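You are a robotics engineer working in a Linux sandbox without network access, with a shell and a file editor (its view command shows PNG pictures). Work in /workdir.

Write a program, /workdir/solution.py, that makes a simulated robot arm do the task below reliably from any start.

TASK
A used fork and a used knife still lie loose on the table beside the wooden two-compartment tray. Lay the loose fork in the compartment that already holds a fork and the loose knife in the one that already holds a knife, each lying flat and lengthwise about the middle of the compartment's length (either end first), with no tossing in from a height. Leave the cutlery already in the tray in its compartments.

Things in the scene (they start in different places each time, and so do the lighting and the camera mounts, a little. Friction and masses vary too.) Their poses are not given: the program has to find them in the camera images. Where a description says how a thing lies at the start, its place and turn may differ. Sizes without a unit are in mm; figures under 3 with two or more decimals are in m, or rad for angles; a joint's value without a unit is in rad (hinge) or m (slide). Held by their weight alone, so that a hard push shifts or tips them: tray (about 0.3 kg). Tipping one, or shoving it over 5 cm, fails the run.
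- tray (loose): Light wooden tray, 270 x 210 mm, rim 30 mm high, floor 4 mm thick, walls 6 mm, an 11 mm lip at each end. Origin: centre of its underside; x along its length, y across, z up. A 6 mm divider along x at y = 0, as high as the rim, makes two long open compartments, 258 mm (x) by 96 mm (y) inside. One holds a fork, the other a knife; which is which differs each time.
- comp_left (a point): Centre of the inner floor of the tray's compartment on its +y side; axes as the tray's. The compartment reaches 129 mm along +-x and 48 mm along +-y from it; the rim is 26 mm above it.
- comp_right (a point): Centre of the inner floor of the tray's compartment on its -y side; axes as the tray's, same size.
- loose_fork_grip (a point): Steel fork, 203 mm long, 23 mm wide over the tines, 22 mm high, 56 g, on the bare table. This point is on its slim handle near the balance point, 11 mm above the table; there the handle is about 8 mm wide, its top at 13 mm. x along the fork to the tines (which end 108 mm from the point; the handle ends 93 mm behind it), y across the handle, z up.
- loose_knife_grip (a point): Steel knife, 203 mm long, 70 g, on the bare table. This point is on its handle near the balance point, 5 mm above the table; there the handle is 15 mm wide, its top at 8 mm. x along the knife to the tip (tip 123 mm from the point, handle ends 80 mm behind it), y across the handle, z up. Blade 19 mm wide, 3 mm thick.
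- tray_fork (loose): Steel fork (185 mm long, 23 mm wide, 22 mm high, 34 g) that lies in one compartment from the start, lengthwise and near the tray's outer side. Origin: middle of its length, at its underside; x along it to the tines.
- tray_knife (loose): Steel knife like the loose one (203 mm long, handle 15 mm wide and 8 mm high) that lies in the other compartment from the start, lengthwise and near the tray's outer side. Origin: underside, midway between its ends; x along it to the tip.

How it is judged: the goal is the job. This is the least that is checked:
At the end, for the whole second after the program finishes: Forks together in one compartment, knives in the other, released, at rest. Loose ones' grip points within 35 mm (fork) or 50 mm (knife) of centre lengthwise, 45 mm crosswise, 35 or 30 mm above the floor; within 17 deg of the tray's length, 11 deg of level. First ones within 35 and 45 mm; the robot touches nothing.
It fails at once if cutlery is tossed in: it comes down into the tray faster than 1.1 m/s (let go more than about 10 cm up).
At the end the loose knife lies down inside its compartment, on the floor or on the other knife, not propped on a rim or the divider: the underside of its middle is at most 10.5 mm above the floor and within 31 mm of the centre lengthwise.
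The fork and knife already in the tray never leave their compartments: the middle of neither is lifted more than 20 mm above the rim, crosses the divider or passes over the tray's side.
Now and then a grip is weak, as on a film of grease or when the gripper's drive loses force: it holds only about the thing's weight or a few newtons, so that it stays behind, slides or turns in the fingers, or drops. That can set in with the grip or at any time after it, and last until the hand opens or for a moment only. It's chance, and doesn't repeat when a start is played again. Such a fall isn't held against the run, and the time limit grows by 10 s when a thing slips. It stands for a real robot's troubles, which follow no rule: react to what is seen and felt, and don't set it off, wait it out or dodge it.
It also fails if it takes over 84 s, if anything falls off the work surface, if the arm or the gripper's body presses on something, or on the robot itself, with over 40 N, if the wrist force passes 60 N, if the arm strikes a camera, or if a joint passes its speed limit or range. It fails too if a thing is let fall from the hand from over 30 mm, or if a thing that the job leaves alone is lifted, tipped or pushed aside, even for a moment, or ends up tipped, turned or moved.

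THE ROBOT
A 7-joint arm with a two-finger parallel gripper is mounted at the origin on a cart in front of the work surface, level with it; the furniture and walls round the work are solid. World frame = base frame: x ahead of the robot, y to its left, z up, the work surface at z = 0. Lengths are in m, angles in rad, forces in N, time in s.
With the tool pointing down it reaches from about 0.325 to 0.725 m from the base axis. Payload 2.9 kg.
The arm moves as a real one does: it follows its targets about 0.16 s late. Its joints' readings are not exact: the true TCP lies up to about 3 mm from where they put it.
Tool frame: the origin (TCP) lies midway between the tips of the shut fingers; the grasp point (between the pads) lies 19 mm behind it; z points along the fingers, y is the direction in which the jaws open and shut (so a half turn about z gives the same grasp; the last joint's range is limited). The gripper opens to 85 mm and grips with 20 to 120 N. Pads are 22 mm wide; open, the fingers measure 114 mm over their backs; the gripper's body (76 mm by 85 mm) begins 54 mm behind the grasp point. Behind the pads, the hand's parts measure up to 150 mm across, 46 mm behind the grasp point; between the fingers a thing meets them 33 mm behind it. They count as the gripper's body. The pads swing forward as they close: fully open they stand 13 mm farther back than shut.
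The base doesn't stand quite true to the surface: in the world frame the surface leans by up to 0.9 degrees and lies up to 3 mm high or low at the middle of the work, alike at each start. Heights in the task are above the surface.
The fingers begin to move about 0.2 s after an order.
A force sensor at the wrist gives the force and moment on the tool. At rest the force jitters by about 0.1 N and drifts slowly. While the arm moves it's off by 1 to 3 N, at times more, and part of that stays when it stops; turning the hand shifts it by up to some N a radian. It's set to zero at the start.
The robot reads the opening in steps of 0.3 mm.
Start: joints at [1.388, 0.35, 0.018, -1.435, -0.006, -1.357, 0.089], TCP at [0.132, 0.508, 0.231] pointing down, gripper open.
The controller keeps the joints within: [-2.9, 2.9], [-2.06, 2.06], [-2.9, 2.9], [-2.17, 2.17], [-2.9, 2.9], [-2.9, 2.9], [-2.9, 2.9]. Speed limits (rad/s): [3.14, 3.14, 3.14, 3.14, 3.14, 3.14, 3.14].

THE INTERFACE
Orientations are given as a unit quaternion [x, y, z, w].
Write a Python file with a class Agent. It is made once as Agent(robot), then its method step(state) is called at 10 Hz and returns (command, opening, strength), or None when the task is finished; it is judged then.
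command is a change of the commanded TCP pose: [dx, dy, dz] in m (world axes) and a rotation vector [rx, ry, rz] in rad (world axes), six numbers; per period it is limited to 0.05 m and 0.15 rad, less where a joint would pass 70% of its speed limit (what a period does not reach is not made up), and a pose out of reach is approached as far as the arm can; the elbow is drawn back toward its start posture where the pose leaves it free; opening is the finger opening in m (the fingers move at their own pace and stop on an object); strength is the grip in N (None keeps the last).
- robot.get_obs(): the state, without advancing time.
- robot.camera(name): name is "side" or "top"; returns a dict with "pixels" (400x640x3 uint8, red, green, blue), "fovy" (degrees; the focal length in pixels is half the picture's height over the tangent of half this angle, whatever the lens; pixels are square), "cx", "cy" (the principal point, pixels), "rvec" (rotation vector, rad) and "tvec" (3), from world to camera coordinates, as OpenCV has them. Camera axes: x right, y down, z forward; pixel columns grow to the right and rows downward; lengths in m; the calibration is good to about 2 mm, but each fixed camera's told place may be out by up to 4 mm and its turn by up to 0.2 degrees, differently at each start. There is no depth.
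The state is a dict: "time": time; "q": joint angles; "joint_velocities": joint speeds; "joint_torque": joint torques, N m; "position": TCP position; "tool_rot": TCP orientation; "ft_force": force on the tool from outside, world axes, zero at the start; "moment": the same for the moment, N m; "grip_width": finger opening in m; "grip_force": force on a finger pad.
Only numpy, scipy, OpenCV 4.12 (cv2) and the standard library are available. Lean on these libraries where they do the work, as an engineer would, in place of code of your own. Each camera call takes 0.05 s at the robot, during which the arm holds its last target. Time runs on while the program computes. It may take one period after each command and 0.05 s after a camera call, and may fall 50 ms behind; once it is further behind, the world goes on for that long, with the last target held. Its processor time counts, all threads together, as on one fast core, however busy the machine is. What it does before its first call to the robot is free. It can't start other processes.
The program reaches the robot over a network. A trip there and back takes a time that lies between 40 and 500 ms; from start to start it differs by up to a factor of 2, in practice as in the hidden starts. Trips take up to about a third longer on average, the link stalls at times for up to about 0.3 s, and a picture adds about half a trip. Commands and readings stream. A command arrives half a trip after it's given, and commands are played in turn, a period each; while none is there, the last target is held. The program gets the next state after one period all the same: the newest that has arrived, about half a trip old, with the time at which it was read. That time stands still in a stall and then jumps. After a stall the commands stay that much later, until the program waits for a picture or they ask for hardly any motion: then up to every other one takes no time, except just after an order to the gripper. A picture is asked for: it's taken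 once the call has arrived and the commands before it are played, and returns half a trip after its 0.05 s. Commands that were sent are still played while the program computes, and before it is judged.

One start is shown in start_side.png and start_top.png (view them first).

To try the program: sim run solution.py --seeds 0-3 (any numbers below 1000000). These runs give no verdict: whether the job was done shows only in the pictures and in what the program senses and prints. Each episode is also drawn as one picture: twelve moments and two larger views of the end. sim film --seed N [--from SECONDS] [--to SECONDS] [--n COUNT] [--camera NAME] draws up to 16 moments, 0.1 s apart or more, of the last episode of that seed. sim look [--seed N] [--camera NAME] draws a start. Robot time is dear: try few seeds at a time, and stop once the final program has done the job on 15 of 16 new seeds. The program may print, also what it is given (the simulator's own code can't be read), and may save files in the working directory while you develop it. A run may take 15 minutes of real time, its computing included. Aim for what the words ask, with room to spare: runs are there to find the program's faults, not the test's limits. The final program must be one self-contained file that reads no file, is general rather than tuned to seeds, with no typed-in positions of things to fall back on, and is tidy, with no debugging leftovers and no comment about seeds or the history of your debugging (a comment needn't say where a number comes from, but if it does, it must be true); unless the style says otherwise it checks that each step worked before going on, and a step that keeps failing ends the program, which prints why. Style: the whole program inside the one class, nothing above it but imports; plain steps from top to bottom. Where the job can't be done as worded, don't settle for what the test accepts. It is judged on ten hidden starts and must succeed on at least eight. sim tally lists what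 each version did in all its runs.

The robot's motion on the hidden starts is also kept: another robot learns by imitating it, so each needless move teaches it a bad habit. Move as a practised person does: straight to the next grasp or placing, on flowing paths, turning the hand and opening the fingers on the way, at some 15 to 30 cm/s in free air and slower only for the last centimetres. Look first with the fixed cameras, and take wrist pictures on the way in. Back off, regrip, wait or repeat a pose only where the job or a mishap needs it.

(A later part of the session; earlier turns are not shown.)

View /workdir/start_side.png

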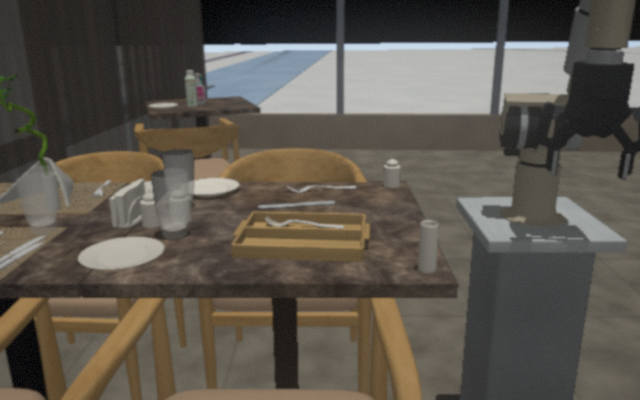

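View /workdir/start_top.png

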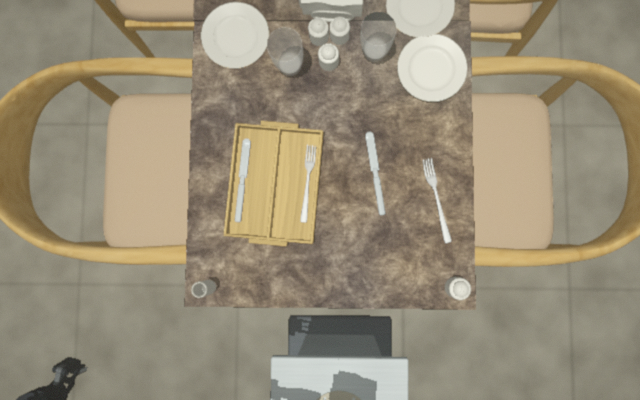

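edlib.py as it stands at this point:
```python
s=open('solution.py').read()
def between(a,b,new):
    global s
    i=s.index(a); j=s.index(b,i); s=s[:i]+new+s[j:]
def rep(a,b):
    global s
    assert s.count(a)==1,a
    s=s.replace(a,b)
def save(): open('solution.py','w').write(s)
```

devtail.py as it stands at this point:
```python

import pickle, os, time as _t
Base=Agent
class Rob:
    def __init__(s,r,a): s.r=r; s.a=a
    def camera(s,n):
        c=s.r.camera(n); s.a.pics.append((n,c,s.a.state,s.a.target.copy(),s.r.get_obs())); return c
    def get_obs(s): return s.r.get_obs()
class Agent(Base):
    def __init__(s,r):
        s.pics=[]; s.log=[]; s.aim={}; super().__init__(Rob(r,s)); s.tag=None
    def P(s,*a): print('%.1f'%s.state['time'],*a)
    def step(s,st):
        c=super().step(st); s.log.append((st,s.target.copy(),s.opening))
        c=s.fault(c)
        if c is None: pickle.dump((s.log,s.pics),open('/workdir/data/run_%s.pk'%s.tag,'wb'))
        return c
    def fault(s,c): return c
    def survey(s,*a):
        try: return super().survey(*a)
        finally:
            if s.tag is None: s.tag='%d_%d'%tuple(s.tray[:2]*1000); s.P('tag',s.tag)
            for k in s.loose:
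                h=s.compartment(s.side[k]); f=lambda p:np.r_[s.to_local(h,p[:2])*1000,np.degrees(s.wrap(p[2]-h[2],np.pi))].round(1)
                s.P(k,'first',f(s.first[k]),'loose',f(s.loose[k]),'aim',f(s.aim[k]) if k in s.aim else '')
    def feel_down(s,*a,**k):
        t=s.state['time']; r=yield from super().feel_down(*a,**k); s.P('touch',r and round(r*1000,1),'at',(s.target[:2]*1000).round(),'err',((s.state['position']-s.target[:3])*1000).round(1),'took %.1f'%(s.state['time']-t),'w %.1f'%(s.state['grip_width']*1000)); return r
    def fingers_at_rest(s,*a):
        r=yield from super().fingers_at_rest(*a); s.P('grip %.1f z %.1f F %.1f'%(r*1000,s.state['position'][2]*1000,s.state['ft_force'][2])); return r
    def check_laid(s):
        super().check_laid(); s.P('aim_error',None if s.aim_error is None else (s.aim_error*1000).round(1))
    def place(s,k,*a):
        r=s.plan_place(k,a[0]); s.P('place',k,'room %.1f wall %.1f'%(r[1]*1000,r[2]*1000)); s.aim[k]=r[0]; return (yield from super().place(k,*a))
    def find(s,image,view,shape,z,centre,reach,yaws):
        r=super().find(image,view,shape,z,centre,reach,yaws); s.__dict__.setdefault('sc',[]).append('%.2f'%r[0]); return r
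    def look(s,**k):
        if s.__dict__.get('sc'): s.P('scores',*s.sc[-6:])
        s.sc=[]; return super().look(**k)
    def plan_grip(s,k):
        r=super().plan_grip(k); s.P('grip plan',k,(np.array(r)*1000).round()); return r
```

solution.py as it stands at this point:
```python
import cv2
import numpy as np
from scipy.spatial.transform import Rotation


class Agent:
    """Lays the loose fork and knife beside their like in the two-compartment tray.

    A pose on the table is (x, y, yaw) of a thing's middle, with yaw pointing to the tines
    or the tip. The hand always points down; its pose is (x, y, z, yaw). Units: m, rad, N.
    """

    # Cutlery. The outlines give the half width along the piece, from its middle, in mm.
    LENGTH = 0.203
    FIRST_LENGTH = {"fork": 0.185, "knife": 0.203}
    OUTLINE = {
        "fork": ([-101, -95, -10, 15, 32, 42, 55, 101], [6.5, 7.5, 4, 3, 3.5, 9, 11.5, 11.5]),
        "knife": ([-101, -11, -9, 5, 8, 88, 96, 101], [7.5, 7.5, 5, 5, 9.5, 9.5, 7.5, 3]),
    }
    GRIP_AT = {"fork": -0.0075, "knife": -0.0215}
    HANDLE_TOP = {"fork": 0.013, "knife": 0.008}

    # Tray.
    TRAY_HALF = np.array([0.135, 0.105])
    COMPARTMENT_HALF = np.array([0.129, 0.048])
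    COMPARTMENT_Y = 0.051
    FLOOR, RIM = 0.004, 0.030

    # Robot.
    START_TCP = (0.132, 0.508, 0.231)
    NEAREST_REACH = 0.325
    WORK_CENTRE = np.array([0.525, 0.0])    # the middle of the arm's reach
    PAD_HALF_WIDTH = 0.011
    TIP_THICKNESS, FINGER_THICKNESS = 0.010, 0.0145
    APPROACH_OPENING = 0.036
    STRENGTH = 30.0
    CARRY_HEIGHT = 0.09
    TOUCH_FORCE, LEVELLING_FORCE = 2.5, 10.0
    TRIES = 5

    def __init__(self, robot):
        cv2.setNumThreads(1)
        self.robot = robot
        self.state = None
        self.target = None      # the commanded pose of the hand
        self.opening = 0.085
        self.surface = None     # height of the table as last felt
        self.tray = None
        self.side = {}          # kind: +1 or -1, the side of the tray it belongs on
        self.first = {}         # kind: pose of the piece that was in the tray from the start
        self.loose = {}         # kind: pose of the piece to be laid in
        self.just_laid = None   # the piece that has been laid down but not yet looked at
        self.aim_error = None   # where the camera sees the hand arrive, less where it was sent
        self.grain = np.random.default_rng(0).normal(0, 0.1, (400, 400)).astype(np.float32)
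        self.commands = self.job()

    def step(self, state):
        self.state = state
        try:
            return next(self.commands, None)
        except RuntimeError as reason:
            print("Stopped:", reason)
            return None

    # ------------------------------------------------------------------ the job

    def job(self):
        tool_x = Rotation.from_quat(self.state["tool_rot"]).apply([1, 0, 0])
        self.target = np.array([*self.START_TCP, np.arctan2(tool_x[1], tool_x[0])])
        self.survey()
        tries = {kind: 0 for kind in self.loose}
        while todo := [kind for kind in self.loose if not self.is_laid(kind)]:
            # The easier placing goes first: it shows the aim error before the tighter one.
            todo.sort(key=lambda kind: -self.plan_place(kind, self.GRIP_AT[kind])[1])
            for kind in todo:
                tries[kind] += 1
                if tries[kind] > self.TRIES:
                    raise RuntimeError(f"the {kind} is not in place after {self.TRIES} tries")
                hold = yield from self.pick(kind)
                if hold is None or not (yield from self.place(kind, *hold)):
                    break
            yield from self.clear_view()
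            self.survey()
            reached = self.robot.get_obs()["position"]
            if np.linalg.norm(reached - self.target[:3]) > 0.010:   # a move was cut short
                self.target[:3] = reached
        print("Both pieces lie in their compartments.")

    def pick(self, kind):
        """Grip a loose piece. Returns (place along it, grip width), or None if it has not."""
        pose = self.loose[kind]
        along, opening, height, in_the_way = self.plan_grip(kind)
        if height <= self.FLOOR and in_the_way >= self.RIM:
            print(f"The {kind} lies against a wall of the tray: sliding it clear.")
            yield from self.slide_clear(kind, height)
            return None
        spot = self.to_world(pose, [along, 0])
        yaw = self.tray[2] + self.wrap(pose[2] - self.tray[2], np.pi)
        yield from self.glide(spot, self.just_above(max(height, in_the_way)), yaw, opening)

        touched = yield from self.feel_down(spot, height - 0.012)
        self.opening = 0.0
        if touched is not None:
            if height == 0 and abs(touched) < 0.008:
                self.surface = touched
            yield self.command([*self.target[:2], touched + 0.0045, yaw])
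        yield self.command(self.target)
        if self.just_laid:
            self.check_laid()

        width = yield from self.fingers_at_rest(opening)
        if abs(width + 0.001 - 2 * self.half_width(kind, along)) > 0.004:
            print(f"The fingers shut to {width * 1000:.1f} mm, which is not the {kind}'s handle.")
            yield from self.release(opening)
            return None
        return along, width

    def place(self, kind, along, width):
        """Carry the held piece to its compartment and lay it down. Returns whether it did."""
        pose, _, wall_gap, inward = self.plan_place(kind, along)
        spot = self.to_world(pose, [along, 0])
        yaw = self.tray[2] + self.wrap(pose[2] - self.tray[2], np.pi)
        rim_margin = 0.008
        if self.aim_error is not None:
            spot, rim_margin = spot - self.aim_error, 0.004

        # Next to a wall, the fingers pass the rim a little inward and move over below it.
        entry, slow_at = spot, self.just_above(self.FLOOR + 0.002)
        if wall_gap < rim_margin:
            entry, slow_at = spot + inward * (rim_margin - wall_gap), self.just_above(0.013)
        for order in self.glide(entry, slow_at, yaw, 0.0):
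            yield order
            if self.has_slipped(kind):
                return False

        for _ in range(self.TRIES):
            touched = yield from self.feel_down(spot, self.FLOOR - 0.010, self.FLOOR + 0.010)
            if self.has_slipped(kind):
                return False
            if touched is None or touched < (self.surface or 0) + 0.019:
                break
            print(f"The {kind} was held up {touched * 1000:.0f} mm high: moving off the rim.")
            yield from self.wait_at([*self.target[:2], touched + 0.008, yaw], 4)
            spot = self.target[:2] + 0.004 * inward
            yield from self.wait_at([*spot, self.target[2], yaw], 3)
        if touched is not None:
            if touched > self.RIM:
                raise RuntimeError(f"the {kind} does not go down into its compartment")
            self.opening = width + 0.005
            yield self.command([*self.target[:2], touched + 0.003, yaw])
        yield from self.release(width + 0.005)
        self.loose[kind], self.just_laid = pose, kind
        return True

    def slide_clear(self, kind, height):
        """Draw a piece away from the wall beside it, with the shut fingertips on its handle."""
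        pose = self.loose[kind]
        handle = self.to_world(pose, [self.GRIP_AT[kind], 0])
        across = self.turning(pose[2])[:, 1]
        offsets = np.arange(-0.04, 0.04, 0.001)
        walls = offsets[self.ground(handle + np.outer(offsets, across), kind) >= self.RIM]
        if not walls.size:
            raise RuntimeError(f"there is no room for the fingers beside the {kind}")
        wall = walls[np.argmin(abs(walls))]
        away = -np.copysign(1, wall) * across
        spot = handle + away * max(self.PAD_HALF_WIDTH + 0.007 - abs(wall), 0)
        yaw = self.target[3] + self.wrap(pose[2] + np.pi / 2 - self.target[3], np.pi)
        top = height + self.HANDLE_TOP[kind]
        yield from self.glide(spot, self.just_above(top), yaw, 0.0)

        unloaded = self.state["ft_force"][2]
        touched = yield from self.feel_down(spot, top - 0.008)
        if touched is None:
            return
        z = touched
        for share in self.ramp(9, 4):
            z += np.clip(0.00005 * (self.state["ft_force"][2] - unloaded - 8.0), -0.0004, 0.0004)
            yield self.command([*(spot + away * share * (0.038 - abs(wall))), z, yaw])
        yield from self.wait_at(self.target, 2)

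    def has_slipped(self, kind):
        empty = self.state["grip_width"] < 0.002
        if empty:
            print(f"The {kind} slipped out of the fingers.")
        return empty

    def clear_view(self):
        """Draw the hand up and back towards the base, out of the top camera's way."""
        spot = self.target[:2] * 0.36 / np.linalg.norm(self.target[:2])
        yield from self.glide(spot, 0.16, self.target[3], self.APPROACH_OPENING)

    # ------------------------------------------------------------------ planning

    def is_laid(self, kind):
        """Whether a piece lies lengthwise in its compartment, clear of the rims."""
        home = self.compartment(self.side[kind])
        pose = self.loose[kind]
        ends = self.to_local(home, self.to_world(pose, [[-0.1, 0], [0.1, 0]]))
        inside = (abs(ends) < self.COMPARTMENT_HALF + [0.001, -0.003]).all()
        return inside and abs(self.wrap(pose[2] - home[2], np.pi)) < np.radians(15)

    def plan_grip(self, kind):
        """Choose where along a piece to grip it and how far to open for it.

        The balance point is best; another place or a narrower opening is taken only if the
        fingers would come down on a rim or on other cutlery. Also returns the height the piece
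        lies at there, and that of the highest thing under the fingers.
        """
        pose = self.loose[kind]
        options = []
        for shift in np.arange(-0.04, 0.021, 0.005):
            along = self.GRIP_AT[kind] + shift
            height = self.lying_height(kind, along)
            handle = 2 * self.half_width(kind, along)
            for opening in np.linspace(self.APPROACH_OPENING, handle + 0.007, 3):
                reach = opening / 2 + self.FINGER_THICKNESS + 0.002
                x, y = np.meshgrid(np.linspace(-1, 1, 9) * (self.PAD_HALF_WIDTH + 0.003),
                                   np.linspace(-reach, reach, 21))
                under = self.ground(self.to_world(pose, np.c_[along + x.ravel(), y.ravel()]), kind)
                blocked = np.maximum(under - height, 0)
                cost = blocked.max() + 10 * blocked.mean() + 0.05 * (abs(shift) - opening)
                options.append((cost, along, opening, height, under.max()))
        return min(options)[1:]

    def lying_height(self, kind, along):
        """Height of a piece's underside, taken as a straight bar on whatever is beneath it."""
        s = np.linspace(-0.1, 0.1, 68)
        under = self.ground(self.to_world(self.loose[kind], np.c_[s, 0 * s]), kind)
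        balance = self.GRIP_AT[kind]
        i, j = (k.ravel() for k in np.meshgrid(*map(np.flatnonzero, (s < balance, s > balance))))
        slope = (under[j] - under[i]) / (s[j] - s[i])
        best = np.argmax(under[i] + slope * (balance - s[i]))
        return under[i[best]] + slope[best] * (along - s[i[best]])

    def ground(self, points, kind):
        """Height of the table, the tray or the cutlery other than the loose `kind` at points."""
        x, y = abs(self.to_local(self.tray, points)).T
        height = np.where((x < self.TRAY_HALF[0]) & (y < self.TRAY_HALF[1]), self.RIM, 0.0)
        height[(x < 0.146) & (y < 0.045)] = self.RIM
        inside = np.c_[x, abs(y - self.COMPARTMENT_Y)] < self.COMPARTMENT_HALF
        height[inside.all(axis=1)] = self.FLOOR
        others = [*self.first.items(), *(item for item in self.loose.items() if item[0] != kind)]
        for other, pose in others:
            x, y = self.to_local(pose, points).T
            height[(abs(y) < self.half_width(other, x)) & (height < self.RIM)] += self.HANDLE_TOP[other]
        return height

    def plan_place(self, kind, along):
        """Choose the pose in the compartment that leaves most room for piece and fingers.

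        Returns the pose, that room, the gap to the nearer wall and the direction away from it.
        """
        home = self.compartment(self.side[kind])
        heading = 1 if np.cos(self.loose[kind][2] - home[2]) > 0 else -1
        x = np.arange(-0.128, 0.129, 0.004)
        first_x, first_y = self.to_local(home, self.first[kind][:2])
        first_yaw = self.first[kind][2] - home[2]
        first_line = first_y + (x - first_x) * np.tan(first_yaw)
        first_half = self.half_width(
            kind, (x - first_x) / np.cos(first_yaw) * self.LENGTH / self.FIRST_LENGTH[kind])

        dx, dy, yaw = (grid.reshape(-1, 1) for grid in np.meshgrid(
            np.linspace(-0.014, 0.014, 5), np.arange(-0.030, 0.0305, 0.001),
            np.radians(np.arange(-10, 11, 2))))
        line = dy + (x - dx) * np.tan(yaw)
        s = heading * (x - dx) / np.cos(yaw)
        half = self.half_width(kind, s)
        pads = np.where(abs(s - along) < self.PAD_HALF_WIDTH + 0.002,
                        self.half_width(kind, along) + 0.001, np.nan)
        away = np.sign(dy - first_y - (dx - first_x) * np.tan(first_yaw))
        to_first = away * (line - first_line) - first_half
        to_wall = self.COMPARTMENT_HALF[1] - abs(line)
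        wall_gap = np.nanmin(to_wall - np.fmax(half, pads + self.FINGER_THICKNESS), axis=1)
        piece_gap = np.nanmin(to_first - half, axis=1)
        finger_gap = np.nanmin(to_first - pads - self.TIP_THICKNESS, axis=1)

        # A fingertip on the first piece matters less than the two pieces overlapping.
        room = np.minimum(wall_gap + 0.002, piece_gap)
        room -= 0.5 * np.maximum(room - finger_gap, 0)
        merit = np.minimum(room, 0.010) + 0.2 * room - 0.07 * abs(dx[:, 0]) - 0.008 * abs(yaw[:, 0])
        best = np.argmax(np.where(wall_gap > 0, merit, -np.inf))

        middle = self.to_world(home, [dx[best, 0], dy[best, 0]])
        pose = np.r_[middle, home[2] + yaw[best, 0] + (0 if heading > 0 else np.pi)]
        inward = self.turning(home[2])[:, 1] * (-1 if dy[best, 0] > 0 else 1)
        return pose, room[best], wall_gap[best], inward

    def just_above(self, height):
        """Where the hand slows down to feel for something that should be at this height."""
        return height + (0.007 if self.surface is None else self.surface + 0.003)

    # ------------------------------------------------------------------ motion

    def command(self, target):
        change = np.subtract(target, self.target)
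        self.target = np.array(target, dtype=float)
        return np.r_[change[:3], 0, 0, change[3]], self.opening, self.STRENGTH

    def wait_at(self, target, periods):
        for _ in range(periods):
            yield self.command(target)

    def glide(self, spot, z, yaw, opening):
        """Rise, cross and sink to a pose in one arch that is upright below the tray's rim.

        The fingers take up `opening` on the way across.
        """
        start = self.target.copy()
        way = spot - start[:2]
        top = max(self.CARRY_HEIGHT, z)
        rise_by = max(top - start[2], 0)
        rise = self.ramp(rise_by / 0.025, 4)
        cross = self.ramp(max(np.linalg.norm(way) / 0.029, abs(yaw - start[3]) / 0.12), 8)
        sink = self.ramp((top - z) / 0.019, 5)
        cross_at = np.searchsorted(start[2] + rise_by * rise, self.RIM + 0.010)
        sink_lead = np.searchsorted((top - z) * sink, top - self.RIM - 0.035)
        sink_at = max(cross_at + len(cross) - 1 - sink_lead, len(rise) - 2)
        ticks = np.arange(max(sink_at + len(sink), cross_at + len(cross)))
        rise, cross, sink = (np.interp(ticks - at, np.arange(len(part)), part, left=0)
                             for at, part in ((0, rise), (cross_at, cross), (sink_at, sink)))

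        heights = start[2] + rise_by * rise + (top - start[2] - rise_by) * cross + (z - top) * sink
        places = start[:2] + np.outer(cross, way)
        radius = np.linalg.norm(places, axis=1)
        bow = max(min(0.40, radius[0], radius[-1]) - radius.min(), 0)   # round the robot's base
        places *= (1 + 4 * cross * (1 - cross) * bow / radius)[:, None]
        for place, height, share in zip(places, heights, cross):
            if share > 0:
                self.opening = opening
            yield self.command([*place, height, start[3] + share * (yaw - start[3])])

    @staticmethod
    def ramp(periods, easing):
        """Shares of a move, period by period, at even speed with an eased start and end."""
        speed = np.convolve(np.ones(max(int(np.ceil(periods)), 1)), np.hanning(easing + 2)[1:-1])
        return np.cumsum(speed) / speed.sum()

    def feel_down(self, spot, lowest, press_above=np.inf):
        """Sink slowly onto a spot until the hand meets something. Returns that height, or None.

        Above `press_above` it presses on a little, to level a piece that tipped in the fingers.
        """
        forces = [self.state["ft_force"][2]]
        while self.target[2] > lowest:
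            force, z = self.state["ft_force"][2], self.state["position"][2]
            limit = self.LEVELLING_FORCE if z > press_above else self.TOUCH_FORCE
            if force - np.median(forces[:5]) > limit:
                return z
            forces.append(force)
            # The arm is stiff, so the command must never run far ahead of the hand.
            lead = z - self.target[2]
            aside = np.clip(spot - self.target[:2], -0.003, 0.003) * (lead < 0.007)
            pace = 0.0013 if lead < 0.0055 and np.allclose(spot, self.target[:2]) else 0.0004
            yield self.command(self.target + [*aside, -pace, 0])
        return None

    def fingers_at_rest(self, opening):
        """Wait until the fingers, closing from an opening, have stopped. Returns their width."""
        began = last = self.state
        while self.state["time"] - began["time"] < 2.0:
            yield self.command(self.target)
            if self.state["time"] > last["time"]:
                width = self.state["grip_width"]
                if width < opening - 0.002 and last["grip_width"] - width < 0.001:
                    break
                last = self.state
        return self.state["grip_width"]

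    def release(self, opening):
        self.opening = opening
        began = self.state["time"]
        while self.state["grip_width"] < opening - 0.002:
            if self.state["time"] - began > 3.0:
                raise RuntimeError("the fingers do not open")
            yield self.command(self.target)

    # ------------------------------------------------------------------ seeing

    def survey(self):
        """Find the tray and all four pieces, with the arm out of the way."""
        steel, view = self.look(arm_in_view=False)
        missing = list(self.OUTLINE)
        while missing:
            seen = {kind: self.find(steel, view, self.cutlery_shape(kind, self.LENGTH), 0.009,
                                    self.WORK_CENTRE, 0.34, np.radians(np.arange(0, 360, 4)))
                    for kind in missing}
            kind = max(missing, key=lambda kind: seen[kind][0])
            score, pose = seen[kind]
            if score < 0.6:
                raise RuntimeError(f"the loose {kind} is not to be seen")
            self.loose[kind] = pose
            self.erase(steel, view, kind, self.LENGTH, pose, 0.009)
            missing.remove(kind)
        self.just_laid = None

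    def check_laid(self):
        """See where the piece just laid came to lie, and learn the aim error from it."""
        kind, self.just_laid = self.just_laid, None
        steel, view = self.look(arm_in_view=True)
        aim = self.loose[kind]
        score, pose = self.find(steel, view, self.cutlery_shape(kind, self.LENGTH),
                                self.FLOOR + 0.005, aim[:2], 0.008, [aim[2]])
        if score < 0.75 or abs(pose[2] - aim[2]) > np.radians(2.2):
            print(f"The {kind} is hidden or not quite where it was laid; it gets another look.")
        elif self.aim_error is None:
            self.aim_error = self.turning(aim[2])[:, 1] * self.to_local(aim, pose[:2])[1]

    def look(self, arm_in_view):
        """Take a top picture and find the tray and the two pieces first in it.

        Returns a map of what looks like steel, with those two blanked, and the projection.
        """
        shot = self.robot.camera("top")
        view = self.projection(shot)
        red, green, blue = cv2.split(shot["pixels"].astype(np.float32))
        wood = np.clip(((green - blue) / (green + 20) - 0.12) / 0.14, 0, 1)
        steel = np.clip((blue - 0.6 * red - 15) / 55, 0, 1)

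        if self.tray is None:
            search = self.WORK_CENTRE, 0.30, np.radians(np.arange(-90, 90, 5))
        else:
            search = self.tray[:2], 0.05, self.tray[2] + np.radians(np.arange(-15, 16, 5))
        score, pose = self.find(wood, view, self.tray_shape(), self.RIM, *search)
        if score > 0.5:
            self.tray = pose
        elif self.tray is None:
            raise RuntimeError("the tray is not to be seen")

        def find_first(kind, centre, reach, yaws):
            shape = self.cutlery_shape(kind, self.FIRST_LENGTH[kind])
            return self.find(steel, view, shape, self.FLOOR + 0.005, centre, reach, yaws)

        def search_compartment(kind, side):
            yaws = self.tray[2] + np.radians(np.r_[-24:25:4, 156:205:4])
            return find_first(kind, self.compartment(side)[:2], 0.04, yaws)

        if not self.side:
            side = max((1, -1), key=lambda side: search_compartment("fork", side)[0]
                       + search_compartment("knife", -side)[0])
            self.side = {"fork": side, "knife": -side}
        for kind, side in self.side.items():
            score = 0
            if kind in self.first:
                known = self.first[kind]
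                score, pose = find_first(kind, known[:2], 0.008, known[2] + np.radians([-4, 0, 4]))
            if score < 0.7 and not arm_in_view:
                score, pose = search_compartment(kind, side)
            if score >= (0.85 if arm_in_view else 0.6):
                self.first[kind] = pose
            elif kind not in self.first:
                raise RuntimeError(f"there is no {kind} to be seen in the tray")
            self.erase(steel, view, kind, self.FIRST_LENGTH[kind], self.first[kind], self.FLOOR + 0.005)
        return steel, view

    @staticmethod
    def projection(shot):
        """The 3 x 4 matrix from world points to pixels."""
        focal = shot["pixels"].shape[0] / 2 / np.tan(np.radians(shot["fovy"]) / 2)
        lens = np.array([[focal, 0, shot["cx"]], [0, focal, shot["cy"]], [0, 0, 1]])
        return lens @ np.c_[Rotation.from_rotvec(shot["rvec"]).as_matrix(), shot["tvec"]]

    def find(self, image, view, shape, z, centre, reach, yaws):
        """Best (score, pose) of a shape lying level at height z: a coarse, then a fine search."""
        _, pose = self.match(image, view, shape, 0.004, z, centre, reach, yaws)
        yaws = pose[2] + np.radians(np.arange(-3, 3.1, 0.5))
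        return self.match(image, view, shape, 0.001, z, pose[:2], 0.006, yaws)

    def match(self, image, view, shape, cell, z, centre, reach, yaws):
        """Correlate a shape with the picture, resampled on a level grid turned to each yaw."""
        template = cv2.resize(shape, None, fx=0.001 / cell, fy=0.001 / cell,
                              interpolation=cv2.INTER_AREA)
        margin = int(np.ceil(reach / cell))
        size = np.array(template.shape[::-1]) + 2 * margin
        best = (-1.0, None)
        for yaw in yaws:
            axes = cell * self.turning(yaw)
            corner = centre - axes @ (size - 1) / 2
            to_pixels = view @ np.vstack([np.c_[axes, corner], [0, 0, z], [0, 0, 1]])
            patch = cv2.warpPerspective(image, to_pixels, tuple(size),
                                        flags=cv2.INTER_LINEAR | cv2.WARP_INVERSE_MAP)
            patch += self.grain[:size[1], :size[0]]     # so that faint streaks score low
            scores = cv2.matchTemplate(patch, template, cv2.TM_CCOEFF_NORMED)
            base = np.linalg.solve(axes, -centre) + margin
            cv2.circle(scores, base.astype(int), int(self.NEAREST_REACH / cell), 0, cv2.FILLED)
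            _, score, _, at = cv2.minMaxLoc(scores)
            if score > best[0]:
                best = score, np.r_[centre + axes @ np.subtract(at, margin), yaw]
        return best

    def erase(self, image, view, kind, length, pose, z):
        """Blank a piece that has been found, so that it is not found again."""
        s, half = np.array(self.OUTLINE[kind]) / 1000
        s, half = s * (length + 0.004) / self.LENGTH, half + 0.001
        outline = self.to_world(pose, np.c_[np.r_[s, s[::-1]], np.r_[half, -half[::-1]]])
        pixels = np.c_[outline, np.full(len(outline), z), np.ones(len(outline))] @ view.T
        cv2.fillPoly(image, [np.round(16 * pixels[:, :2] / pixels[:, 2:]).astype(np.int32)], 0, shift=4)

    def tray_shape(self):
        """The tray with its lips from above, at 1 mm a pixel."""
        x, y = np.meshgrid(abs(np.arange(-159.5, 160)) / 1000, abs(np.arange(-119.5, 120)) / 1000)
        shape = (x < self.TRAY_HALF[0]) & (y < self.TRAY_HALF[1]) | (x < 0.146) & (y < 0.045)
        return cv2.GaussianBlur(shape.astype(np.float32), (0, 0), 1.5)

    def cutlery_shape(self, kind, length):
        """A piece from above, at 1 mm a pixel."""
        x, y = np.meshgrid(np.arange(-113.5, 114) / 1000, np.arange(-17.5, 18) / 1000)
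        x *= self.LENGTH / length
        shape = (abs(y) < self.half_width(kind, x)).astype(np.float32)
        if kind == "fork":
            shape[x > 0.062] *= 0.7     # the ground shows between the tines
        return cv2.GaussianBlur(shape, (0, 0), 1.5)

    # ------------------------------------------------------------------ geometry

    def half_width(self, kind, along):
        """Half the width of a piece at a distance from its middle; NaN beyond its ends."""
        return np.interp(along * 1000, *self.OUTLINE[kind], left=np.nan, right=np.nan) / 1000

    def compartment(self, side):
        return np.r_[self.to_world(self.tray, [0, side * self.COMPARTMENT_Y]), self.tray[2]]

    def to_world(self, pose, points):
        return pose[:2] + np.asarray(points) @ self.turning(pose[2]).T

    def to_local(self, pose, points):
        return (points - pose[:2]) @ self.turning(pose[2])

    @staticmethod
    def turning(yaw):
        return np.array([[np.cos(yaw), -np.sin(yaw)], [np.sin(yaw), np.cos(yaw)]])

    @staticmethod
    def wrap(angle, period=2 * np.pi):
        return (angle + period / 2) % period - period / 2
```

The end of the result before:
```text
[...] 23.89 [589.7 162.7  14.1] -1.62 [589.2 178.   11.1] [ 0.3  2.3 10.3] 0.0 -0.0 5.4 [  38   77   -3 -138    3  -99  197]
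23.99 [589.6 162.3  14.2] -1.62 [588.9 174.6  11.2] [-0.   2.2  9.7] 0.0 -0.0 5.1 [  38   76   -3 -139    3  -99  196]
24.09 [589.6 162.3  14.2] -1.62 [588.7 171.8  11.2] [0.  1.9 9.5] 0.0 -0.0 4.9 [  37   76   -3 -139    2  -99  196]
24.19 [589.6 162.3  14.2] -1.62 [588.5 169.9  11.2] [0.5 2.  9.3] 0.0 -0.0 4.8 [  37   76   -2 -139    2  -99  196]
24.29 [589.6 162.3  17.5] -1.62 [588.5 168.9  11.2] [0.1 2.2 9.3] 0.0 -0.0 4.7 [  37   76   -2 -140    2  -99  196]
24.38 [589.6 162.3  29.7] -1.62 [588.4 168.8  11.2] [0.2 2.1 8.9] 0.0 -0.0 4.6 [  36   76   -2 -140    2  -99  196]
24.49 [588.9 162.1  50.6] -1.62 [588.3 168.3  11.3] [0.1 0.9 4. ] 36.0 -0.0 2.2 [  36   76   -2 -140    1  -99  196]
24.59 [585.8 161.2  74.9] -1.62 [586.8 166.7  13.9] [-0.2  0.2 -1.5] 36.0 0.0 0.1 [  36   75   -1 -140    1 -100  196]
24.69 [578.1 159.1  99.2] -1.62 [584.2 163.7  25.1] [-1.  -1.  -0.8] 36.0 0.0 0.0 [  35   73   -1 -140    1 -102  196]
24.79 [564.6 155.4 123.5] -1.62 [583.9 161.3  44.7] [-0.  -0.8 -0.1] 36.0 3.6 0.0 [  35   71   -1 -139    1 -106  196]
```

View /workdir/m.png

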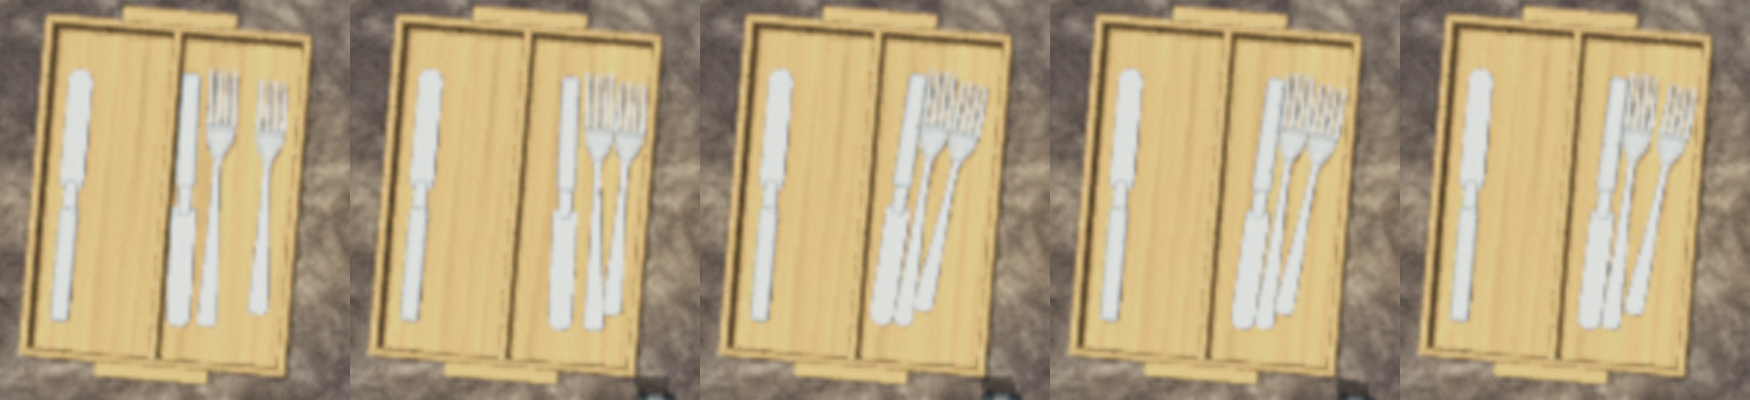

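```bash
cd /workdir; python3 - <<'E'
from edlib import *
between("            # The easier placing goes first","                tries[kind] += 1","            for kind in sorted(todo, key=self.precedence, reverse=True):\n")
rep("    def is_laid(",'''    def precedence(self, kind):
        """The farther compartment is filled first, so that nothing is carried over a full one.

        But a tight placing waits until a roomier one has shown the aim error.
        """
        pose, room, _, _ = self.plan_place(kind, self.GRIP_AT[kind])
        table_side = np.mean([loose[:2] for loose in self.loose.values()], axis=0)
        return min(room, 0.006), np.linalg.norm(pose[:2] - table_side)

    def is_laid(''')
rep("yaw = self.target[3] + self.wrap(pose[2] + np.pi / 2 - self.target[3], np.pi)","yaw = self.hand_yaw(pose[2] + np.pi / 2)")
s=s.replace("yaw = self.tray[2] + self.wrap(pose[2] - self.tray[2], np.pi)","yaw = self.hand_yaw(pose[2])")
rep("    def just_above(",'''    def hand_yaw(self, yaw):
        """Of the two ways to hold the hand along a direction, the one nearer the tray's."""
        return self.tray[2] + self.wrap(yaw - self.tray[2])

    def just_above(''')
rep("self.wrap(pose[2] - home[2], np.pi)","self.wrap(pose[2] - home[2])")
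between("    def wrap(","    return (angle","    def wrap(angle):\n        \"\"\"The angle between two lines, within a quarter turn either way.\"\"\"\n    ")
rep("(angle + period / 2) % period - period / 2","(angle + np.pi / 2) % np.pi - np.pi / 2")
rep("""        print("Both pieces lie in their compartments.")
""","""        for kind, pose in self.loose.items():
            home = self.compartment(self.side[kind])
            along, across = 1000 * self.to_local(home, pose[:2])
            print(f"The {kind} lies in its compartment, {along:.0f} mm along and {across:.0f} mm "
                  f"across from the centre, turned {np.degrees(self.wrap(pose[2] - home[2])):.0f} deg.")
""")
import edlib; edlib.s=edlib.s.replace("yaw = self.tray[2] + self.wrap(pose[2] - self.tray[2], np.pi)","yaw = self.hand_yaw(pose[2])")
save()
E
sed -i 's/s.wrap(p\[2\]-h\[2\],np.pi)/s.wrap(p[2]-h[2])/' devtail.py; cat solution.py; awk 'length>100' solution.py
```

```text
import cv2
import numpy as np
from scipy.spatial.transform import Rotation


class Agent:
    """Lays the loose fork and knife beside their like in the two-compartment tray.

    A pose on the table is (x, y, yaw) of a thing's middle, with yaw pointing to the tines
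    or the tip. The hand always points down; its pose is (x, y, z, yaw). Units: m, rad, N.
    """

    # Cutlery. The outlines give the half width along the piece, from its middle, in mm.
    LENGTH = 0.203
    FIRST_LENGTH = {"fork": 0.185, "knife": 0.203}
    OUTLINE = {
        "fork": ([-101, -95, -10, 15, 32, 42, 55, 101], [6.5, 7.5, 4, 3, 3.5, 9, 11.5, 11.5]),
        "knife": ([-101, -11, -9, 5, 8, 88, 96, 101], [7.5, 7.5, 5, 5, 9.5, 9.5, 7.5, 3]),
    }
    GRIP_AT = {"fork": -0.0075, "knife": -0.0215}
    HANDLE_TOP = {"fork": 0.013, "knife": 0.008}

    # Tray.
    TRAY_HALF = np.array([0.135, 0.105])
    COMPARTMENT_HALF = np.array([0.129, 0.048])
    COMPARTMENT_Y = 0.051
    FLOOR, RIM = 0.004, 0.030

    # Robot.
    START_TCP = (0.132, 0.508, 0.231)
    NEAREST_REACH = 0.325
    WORK_CENTRE = np.array([0.525, 0.0])    # the middle of the arm's reach
    PAD_HALF_WIDTH = 0.011
    TIP_THICKNESS, FINGER_THICKNESS = 0.010, 0.0145
    APPROACH_OPENING = 0.036
    STRENGTH = 30.0
    CARRY_HEIGHT = 0.09
    TOUCH_FORCE, LEVELLING_FORCE = 2.5, 10.0
    TRIES = 5

    def __init__(self, robot):
        cv2.setNumThreads(1)
        self.robot = robot
        self.state = None
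        self.target = None      # the commanded pose of the hand
        self.opening = 0.085
        self.surface = None     # height of the table as last felt
        self.tray = None
        self.side = {}          # kind: +1 or -1, the side of the tray it belongs on
        self.first = {}         # kind: pose of the piece that was in the tray from the start
        self.loose = {}         # kind: pose of the piece to be laid in
        self.just_laid = None   # the piece that has been laid down but not yet looked at
        self.aim_error = None   # where the camera sees the hand arrive, less where it was sent
        self.grain = np.random.default_rng(0).normal(0, 0.1, (400, 400)).astype(np.float32)
        self.commands = self.job()

    def step(self, state):
        self.state = state
        try:
            return next(self.commands, None)
        except RuntimeError as reason:
            print("Stopped:", reason)
            return None

    # ------------------------------------------------------------------ the job

    def job(self):
        tool_x = Rotation.from_quat(self.state["tool_rot"]).apply([1, 0, 0])
        self.target = np.array([*self.START_TCP, np.arctan2(tool_x[1], tool_x[0])])
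        self.survey()
        tries = {kind: 0 for kind in self.loose}
        while todo := [kind for kind in self.loose if not self.is_laid(kind)]:
            for kind in sorted(todo, key=self.precedence, reverse=True):
                tries[kind] += 1
                if tries[kind] > self.TRIES:
                    raise RuntimeError(f"the {kind} is not in place after {self.TRIES} tries")
                hold = yield from self.pick(kind)
                if hold is None or not (yield from self.place(kind, *hold)):
                    break
            yield from self.clear_view()
            self.survey()
            reached = self.robot.get_obs()["position"]
            if np.linalg.norm(reached - self.target[:3]) > 0.010:   # a move was cut short
                self.target[:3] = reached
        for kind, pose in self.loose.items():
            home = self.compartment(self.side[kind])
            along, across = 1000 * self.to_local(home, pose[:2])
            print(f"The {kind} lies in its compartment, {along:.0f} mm along and {across:.0f} mm "
                  f"across from the centre, turned {np.degrees(self.wrap(pose[2] - home[2])):.0f} deg.")

    def pick(self, kind):
        """Grip a loose piece. Returns (place along it, grip width), or None if it has not."""
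        pose = self.loose[kind]
        along, opening, height, in_the_way = self.plan_grip(kind)
        if height <= self.FLOOR and in_the_way >= self.RIM:
            print(f"The {kind} lies against a wall of the tray: sliding it clear.")
            yield from self.slide_clear(kind, height)
            return None
        spot = self.to_world(pose, [along, 0])
        yaw = self.hand_yaw(pose[2])
        yield from self.glide(spot, self.just_above(max(height, in_the_way)), yaw, opening)

        touched = yield from self.feel_down(spot, height - 0.012)
        self.opening = 0.0
        if touched is not None:
            if height == 0 and abs(touched) < 0.008:
                self.surface = touched
            yield self.command([*self.target[:2], touched + 0.0045, yaw])
        yield self.command(self.target)
        if self.just_laid:
            self.check_laid()

        width = yield from self.fingers_at_rest(opening)
        if abs(width + 0.001 - 2 * self.half_width(kind, along)) > 0.004:
            print(f"The fingers shut to {width * 1000:.1f} mm, which is not the {kind}'s handle.")
            yield from self.release(opening)
            return None
        return along, width

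    def place(self, kind, along, width):
        """Carry the held piece to its compartment and lay it down. Returns whether it did."""
        pose, _, wall_gap, inward = self.plan_place(kind, along)
        spot = self.to_world(pose, [along, 0])
        yaw = self.hand_yaw(pose[2])
        rim_margin = 0.008
        if self.aim_error is not None:
            spot, rim_margin = spot - self.aim_error, 0.004

        # Next to a wall, the fingers pass the rim a little inward and move over below it.
        entry, slow_at = spot, self.just_above(self.FLOOR + 0.002)
        if wall_gap < rim_margin:
            entry, slow_at = spot + inward * (rim_margin - wall_gap), self.just_above(0.013)
        for order in self.glide(entry, slow_at, yaw, 0.0):
            yield order
            if self.has_slipped(kind):
                return False

        for _ in range(self.TRIES):
            touched = yield from self.feel_down(spot, self.FLOOR - 0.010, self.FLOOR + 0.010)
            if self.has_slipped(kind):
                return False
            if touched is None or touched < (self.surface or 0) + 0.019:
                break
            print(f"The {kind} was held up {touched * 1000:.0f} mm high: moving off the rim.")
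            yield from self.wait_at([*self.target[:2], touched + 0.008, yaw], 4)
            spot = self.target[:2] + 0.004 * inward
            yield from self.wait_at([*spot, self.target[2], yaw], 3)
        if touched is not None:
            if touched > self.RIM:
                raise RuntimeError(f"the {kind} does not go down into its compartment")
            self.opening = width + 0.005
            yield self.command([*self.target[:2], touched + 0.003, yaw])
        yield from self.release(width + 0.005)
        self.loose[kind], self.just_laid = pose, kind
        return True

    def slide_clear(self, kind, height):
        """Draw a piece away from the wall beside it, with the shut fingertips on its handle."""
        pose = self.loose[kind]
        handle = self.to_world(pose, [self.GRIP_AT[kind], 0])
        across = self.turning(pose[2])[:, 1]
        offsets = np.arange(-0.04, 0.04, 0.001)
        walls = offsets[self.ground(handle + np.outer(offsets, across), kind) >= self.RIM]
        if not walls.size:
            raise RuntimeError(f"there is no room for the fingers beside the {kind}")
        wall = walls[np.argmin(abs(walls))]
        away = -np.copysign(1, wall) * across
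        spot = handle + away * max(self.PAD_HALF_WIDTH + 0.007 - abs(wall), 0)
        yaw = self.hand_yaw(pose[2] + np.pi / 2)
        top = height + self.HANDLE_TOP[kind]
        yield from self.glide(spot, self.just_above(top), yaw, 0.0)

        unloaded = self.state["ft_force"][2]
        touched = yield from self.feel_down(spot, top - 0.008)
        if touched is None:
            return
        z = touched
        for share in self.ramp(9, 4):
            z += np.clip(0.00005 * (self.state["ft_force"][2] - unloaded - 8.0), -0.0004, 0.0004)
            yield self.command([*(spot + away * share * (0.038 - abs(wall))), z, yaw])
        yield from self.wait_at(self.target, 2)

    def has_slipped(self, kind):
        empty = self.state["grip_width"] < 0.002
        if empty:
            print(f"The {kind} slipped out of the fingers.")
        return empty

    def clear_view(self):
        """Draw the hand up and back towards the base, out of the top camera's way."""
        spot = self.target[:2] * 0.36 / np.linalg.norm(self.target[:2])
        yield from self.glide(spot, 0.16, self.target[3], self.APPROACH_OPENING)

    # ------------------------------------------------------------------ planning

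    def precedence(self, kind):
        """The farther compartment is filled first, so that nothing is carried over a full one.

        But a tight placing waits until a roomier one has shown the aim error.
        """
        pose, room, _, _ = self.plan_place(kind, self.GRIP_AT[kind])
        table_side = np.mean([loose[:2] for loose in self.loose.values()], axis=0)
        return min(room, 0.006), np.linalg.norm(pose[:2] - table_side)

    def is_laid(self, kind):
        """Whether a piece lies lengthwise in its compartment, clear of the rims."""
        home = self.compartment(self.side[kind])
        pose = self.loose[kind]
        ends = self.to_local(home, self.to_world(pose, [[-0.1, 0], [0.1, 0]]))
        inside = (abs(ends) < self.COMPARTMENT_HALF + [0.001, -0.003]).all()
        return inside and abs(self.wrap(pose[2] - home[2])) < np.radians(15)

    def plan_grip(self, kind):
        """Choose where along a piece to grip it and how far to open for it.

        The balance point is best; another place or a narrower opening is taken only if the
        fingers would come down on a rim or on other cutlery. Also returns the height the piece
        lies at there, and that of the highest thing under the fingers.
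        """
        pose = self.loose[kind]
        options = []
        for shift in np.arange(-0.04, 0.021, 0.005):
            along = self.GRIP_AT[kind] + shift
            height = self.lying_height(kind, along)
            handle = 2 * self.half_width(kind, along)
            for opening in np.linspace(self.APPROACH_OPENING, handle + 0.007, 3):
                reach = opening / 2 + self.FINGER_THICKNESS + 0.002
                x, y = np.meshgrid(np.linspace(-1, 1, 9) * (self.PAD_HALF_WIDTH + 0.003),
                                   np.linspace(-reach, reach, 21))
                under = self.ground(self.to_world(pose, np.c_[along + x.ravel(), y.ravel()]), kind)
                blocked = np.maximum(under - height, 0)
                cost = blocked.max() + 10 * blocked.mean() + 0.05 * (abs(shift) - opening)
                options.append((cost, along, opening, height, under.max()))
        return min(options)[1:]

    def lying_height(self, kind, along):
        """Height of a piece's underside, taken as a straight bar on whatever is beneath it."""
        s = np.linspace(-0.1, 0.1, 68)
        under = self.ground(self.to_world(self.loose[kind], np.c_[s, 0 * s]), kind)
        balance = self.GRIP_AT[kind]
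        i, j = (k.ravel() for k in np.meshgrid(*map(np.flatnonzero, (s < balance, s > balance))))
        slope = (under[j] - under[i]) / (s[j] - s[i])
        best = np.argmax(under[i] + slope * (balance - s[i]))
        return under[i[best]] + slope[best] * (along - s[i[best]])

    def ground(self, points, kind):
        """Height of the table, the tray or the cutlery other than the loose `kind` at points."""
        x, y = abs(self.to_local(self.tray, points)).T
        height = np.where((x < self.TRAY_HALF[0]) & (y < self.TRAY_HALF[1]), self.RIM, 0.0)
        height[(x < 0.146) & (y < 0.045)] = self.RIM
        inside = np.c_[x, abs(y - self.COMPARTMENT_Y)] < self.COMPARTMENT_HALF
        height[inside.all(axis=1)] = self.FLOOR
        others = [*self.first.items(), *(item for item in self.loose.items() if item[0] != kind)]
        for other, pose in others:
            x, y = self.to_local(pose, points).T
            height[(abs(y) < self.half_width(other, x)) & (height < self.RIM)] += self.HANDLE_TOP[other]
        return height

    def plan_place(self, kind, along):
        """Choose the pose in the compartment that leaves most room for piece and fingers.

        Returns the pose, that room, the gap to the nearer wall and the direction away from it.
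        """
        home = self.compartment(self.side[kind])
        heading = 1 if np.cos(self.loose[kind][2] - home[2]) > 0 else -1
        x = np.arange(-0.128, 0.129, 0.004)
        first_x, first_y = self.to_local(home, self.first[kind][:2])
        first_yaw = self.first[kind][2] - home[2]
        first_line = first_y + (x - first_x) * np.tan(first_yaw)
        first_half = self.half_width(
            kind, (x - first_x) / np.cos(first_yaw) * self.LENGTH / self.FIRST_LENGTH[kind])

        dx, dy, yaw = (grid.reshape(-1, 1) for grid in np.meshgrid(
            np.linspace(-0.014, 0.014, 5), np.arange(-0.030, 0.0305, 0.001),
            np.radians(np.arange(-10, 11, 2))))
        line = dy + (x - dx) * np.tan(yaw)
        s = heading * (x - dx) / np.cos(yaw)
        half = self.half_width(kind, s)
        pads = np.where(abs(s - along) < self.PAD_HALF_WIDTH + 0.002,
                        self.half_width(kind, along) + 0.001, np.nan)
        away = np.sign(dy - first_y - (dx - first_x) * np.tan(first_yaw))
        to_first = away * (line - first_line) - first_half
        to_wall = self.COMPARTMENT_HALF[1] - abs(line)
        wall_gap = np.nanmin(to_wall - np.fmax(half, pads + self.FINGER_THICKNESS), axis=1)
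        piece_gap = np.nanmin(to_first - half, axis=1)
        finger_gap = np.nanmin(to_first - pads - self.TIP_THICKNESS, axis=1)

        # A fingertip on the first piece matters less than the two pieces overlapping.
        room = np.minimum(wall_gap + 0.002, piece_gap)
        room -= 0.5 * np.maximum(room - finger_gap, 0)
        merit = np.minimum(room, 0.010) + 0.2 * room - 0.07 * abs(dx[:, 0]) - 0.008 * abs(yaw[:, 0])
        best = np.argmax(np.where(wall_gap > 0, merit, -np.inf))

        middle = self.to_world(home, [dx[best, 0], dy[best, 0]])
        pose = np.r_[middle, home[2] + yaw[best, 0] + (0 if heading > 0 else np.pi)]
        inward = self.turning(home[2])[:, 1] * (-1 if dy[best, 0] > 0 else 1)
        return pose, room[best], wall_gap[best], inward

    def hand_yaw(self, yaw):
        """Of the two ways to hold the hand along a direction, the one nearer the tray's."""
        return self.tray[2] + self.wrap(yaw - self.tray[2])

    def just_above(self, height):
        """Where the hand slows down to feel for something that should be at this height."""
        return height + (0.007 if self.surface is None else self.surface + 0.003)

    # ------------------------------------------------------------------ motion

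    def command(self, target):
        change = np.subtract(target, self.target)
        self.target = np.array(target, dtype=float)
        return np.r_[change[:3], 0, 0, change[3]], self.opening, self.STRENGTH

    def wait_at(self, target, periods):
        for _ in range(periods):
            yield self.command(target)

    def glide(self, spot, z, yaw, opening):
        """Rise, cross and sink to a pose in one arch that is upright below the tray's rim.

        The fingers take up `opening` on the way across.
        """
        start = self.target.copy()
        way = spot - start[:2]
        top = max(self.CARRY_HEIGHT, z)
        rise_by = max(top - start[2], 0)
        rise = self.ramp(rise_by / 0.025, 4)
        cross = self.ramp(max(np.linalg.norm(way) / 0.029, abs(yaw - start[3]) / 0.12), 8)
        sink = self.ramp((top - z) / 0.019, 5)
        cross_at = np.searchsorted(start[2] + rise_by * rise, self.RIM + 0.010)
        sink_lead = np.searchsorted((top - z) * sink, top - self.RIM - 0.035)
        sink_at = max(cross_at + len(cross) - 1 - sink_lead, len(rise) - 2)
        ticks = np.arange(max(sink_at + len(sink), cross_at + len(cross)))
        rise, cross, sink = (np.interp(ticks - at, np.arange(len(part)), part, left=0)
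                             for at, part in ((0, rise), (cross_at, cross), (sink_at, sink)))

        heights = start[2] + rise_by * rise + (top - start[2] - rise_by) * cross + (z - top) * sink
        places = start[:2] + np.outer(cross, way)
        radius = np.linalg.norm(places, axis=1)
        bow = max(min(0.40, radius[0], radius[-1]) - radius.min(), 0)   # round the robot's base
        places *= (1 + 4 * cross * (1 - cross) * bow / radius)[:, None]
        for place, height, share in zip(places, heights, cross):
            if share > 0:
                self.opening = opening
            yield self.command([*place, height, start[3] + share * (yaw - start[3])])

    @staticmethod
    def ramp(periods, easing):
        """Shares of a move, period by period, at even speed with an eased start and end."""
        speed = np.convolve(np.ones(max(int(np.ceil(periods)), 1)), np.hanning(easing + 2)[1:-1])
        return np.cumsum(speed) / speed.sum()

    def feel_down(self, spot, lowest, press_above=np.inf):
        """Sink slowly onto a spot until the hand meets something. Returns that height, or None.

        Above `press_above` it presses on a little, to level a piece that tipped in the fingers.
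        """
        forces = [self.state["ft_force"][2]]
        while self.target[2] > lowest:
            force, z = self.state["ft_force"][2], self.state["position"][2]
            limit = self.LEVELLING_FORCE if z > press_above else self.TOUCH_FORCE
            if force - np.median(forces[:5]) > limit:
                return z
            forces.append(force)
            # The arm is stiff, so the command must never run far ahead of the hand.
            lead = z - self.target[2]
            aside = np.clip(spot - self.target[:2], -0.003, 0.003) * (lead < 0.007)
            pace = 0.0013 if lead < 0.0055 and np.allclose(spot, self.target[:2]) else 0.0004
            yield self.command(self.target + [*aside, -pace, 0])
        return None

    def fingers_at_rest(self, opening):
        """Wait until the fingers, closing from an opening, have stopped. Returns their width."""
        began = last = self.state
        while self.state["time"] - began["time"] < 2.0:
            yield self.command(self.target)
            if self.state["time"] > last["time"]:
                width = self.state["grip_width"]
                if width < opening - 0.002 and last["grip_width"] - width < 0.001:
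                    break
                last = self.state
        return self.state["grip_width"]

    def release(self, opening):
        self.opening = opening
        began = self.state["time"]
        while self.state["grip_width"] < opening - 0.002:
            if self.state["time"] - began > 3.0:
                raise RuntimeError("the fingers do not open")
            yield self.command(self.target)

    # ------------------------------------------------------------------ seeing

    def survey(self):
        """Find the tray and all four pieces, with the arm out of the way."""
        steel, view = self.look(arm_in_view=False)
        missing = list(self.OUTLINE)
        while missing:
            seen = {kind: self.find(steel, view, self.cutlery_shape(kind, self.LENGTH), 0.009,
                                    self.WORK_CENTRE, 0.34, np.radians(np.arange(0, 360, 4)))
                    for kind in missing}
            kind = max(missing, key=lambda kind: seen[kind][0])
            score, pose = seen[kind]
            if score < 0.6:
                raise RuntimeError(f"the loose {kind} is not to be seen")
            self.loose[kind] = pose
            self.erase(steel, view, kind, self.LENGTH, pose, 0.009)
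            missing.remove(kind)
        self.just_laid = None

    def check_laid(self):
        """See where the piece just laid came to lie, and learn the aim error from it."""
        kind, self.just_laid = self.just_laid, None
        steel, view = self.look(arm_in_view=True)
        aim = self.loose[kind]
        score, pose = self.find(steel, view, self.cutlery_shape(kind, self.LENGTH),
                                self.FLOOR + 0.005, aim[:2], 0.008, [aim[2]])
        if score < 0.75 or abs(pose[2] - aim[2]) > np.radians(2.2):
            print(f"The {kind} is hidden or not quite where it was laid; it gets another look.")
        elif self.aim_error is None:
            self.aim_error = self.turning(aim[2])[:, 1] * self.to_local(aim, pose[:2])[1]

    def look(self, arm_in_view):
        """Take a top picture and find the tray and the two pieces first in it.

        Returns a map of what looks like steel, with those two blanked, and the projection.
        """
        shot = self.robot.camera("top")
        view = self.projection(shot)
        red, green, blue = cv2.split(shot["pixels"].astype(np.float32))
        wood = np.clip(((green - blue) / (green + 20) - 0.12) / 0.14, 0, 1)
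        steel = np.clip((blue - 0.6 * red - 15) / 55, 0, 1)

        if self.tray is None:
            search = self.WORK_CENTRE, 0.30, np.radians(np.arange(-90, 90, 5))
        else:
            search = self.tray[:2], 0.05, self.tray[2] + np.radians(np.arange(-15, 16, 5))
        score, pose = self.find(wood, view, self.tray_shape(), self.RIM, *search)
        if score > 0.5:
            self.tray = pose
        elif self.tray is None:
            raise RuntimeError("the tray is not to be seen")

        def find_first(kind, centre, reach, yaws):
            shape = self.cutlery_shape(kind, self.FIRST_LENGTH[kind])
            return self.find(steel, view, shape, self.FLOOR + 0.005, centre, reach, yaws)

        def search_compartment(kind, side):
            yaws = self.tray[2] + np.radians(np.r_[-24:25:4, 156:205:4])
            return find_first(kind, self.compartment(side)[:2], 0.04, yaws)

        if not self.side:
            side = max((1, -1), key=lambda side: search_compartment("fork", side)[0]
                       + search_compartment("knife", -side)[0])
            self.side = {"fork": side, "knife": -side}
        for kind, side in self.side.items():
            score = 0
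            if kind in self.first:
                known = self.first[kind]
                score, pose = find_first(kind, known[:2], 0.008, known[2] + np.radians([-4, 0, 4]))
            if score < 0.7 and not arm_in_view:
                score, pose = search_compartment(kind, side)
            if score >= (0.85 if arm_in_view else 0.6):
                self.first[kind] = pose
            elif kind not in self.first:
                raise RuntimeError(f"there is no {kind} to be seen in the tray")
            self.erase(steel, view, kind, self.FIRST_LENGTH[kind], self.first[kind], self.FLOOR + 0.005)
        return steel, view

    @staticmethod
    def projection(shot):
        """The 3 x 4 matrix from world points to pixels."""
        focal = shot["pixels"].shape[0] / 2 / np.tan(np.radians(shot["fovy"]) / 2)
        lens = np.array([[focal, 0, shot["cx"]], [0, focal, shot["cy"]], [0, 0, 1]])
        return lens @ np.c_[Rotation.from_rotvec(shot["rvec"]).as_matrix(), shot["tvec"]]

    def find(self, image, view, shape, z, centre, reach, yaws):
        """Best (score, pose) of a shape lying level at height z: a coarse, then a fine search."""
        _, pose = self.match(image, view, shape, 0.004, z, centre, reach, yaws)
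        yaws = pose[2] + np.radians(np.arange(-3, 3.1, 0.5))
        return self.match(image, view, shape, 0.001, z, pose[:2], 0.006, yaws)

    def match(self, image, view, shape, cell, z, centre, reach, yaws):
        """Correlate a shape with the picture, resampled on a level grid turned to each yaw."""
        template = cv2.resize(shape, None, fx=0.001 / cell, fy=0.001 / cell,
                              interpolation=cv2.INTER_AREA)
        margin = int(np.ceil(reach / cell))
        size = np.array(template.shape[::-1]) + 2 * margin
        best = (-1.0, None)
        for yaw in yaws:
            axes = cell * self.turning(yaw)
            corner = centre - axes @ (size - 1) / 2
            to_pixels = view @ np.vstack([np.c_[axes, corner], [0, 0, z], [0, 0, 1]])
            patch = cv2.warpPerspective(image, to_pixels, tuple(size),
                                        flags=cv2.INTER_LINEAR | cv2.WARP_INVERSE_MAP)
            patch += self.grain[:size[1], :size[0]]     # so that faint streaks score low
            scores = cv2.matchTemplate(patch, template, cv2.TM_CCOEFF_NORMED)
            base = np.linalg.solve(axes, -centre) + margin
            cv2.circle(scores, base.astype(int), int(self.NEAREST_REACH / cell), 0, cv2.FILLED)
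            _, score, _, at = cv2.minMaxLoc(scores)
            if score > best[0]:
                best = score, np.r_[centre + axes @ np.subtract(at, margin), yaw]
        return best

    def erase(self, image, view, kind, length, pose, z):
        """Blank a piece that has been found, so that it is not found again."""
        s, half = np.array(self.OUTLINE[kind]) / 1000
        s, half = s * (length + 0.004) / self.LENGTH, half + 0.001
        outline = self.to_world(pose, np.c_[np.r_[s, s[::-1]], np.r_[half, -half[::-1]]])
        pixels = np.c_[outline, np.full(len(outline), z), np.ones(len(outline))] @ view.T
        cv2.fillPoly(image, [np.round(16 * pixels[:, :2] / pixels[:, 2:]).astype(np.int32)], 0, shift=4)

    def tray_shape(self):
        """The tray with its lips from above, at 1 mm a pixel."""
        x, y = np.meshgrid(abs(np.arange(-159.5, 160)) / 1000, abs(np.arange(-119.5, 120)) / 1000)
        shape = (x < self.TRAY_HALF[0]) & (y < self.TRAY_HALF[1]) | (x < 0.146) & (y < 0.045)
        return cv2.GaussianBlur(shape.astype(np.float32), (0, 0), 1.5)

    def cutlery_shape(self, kind, length):
        """A piece from above, at 1 mm a pixel."""
        x, y = np.meshgrid(np.arange(-113.5, 114) / 1000, np.arange(-17.5, 18) / 1000)
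        x *= self.LENGTH / length
        shape = (abs(y) < self.half_width(kind, x)).astype(np.float32)
        if kind == "fork":
            shape[x > 0.062] *= 0.7     # the ground shows between the tines
        return cv2.GaussianBlur(shape, (0, 0), 1.5)

    # ------------------------------------------------------------------ geometry

    def half_width(self, kind, along):
        """Half the width of a piece at a distance from its middle; NaN beyond its ends."""
        return np.interp(along * 1000, *self.OUTLINE[kind], left=np.nan, right=np.nan) / 1000

    def compartment(self, side):
        return np.r_[self.to_world(self.tray, [0, side * self.COMPARTMENT_Y]), self.tray[2]]

    def to_world(self, pose, points):
        return pose[:2] + np.asarray(points) @ self.turning(pose[2]).T

    def to_local(self, pose, points):
        return (points - pose[:2]) @ self.turning(pose[2])

    @staticmethod
    def turning(yaw):
        return np.array([[np.cos(yaw), -np.sin(yaw)], [np.sin(yaw), np.cos(yaw)]])

    @staticmethod
    def wrap(angle):
        """The angle between two lines, within a quarter turn either way."""
        return (angle + np.pi / 2) % np.pi - np.pi / 2
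                  f"across from the centre, turned {np.degrees(self.wrap(pose[2] - home[2])):.0f} deg.")
            height[(abs(y) < self.half_width(other, x)) & (height < self.RIM)] += self.HANDLE_TOP[other]
            self.erase(steel, view, kind, self.FIRST_LENGTH[kind], self.first[kind], self.FLOOR + 0.005)
        cv2.fillPoly(image, [np.round(16 * pixels[:, :2] / pixels[:, 2:]).astype(np.int32)], 0, shift=4)
```

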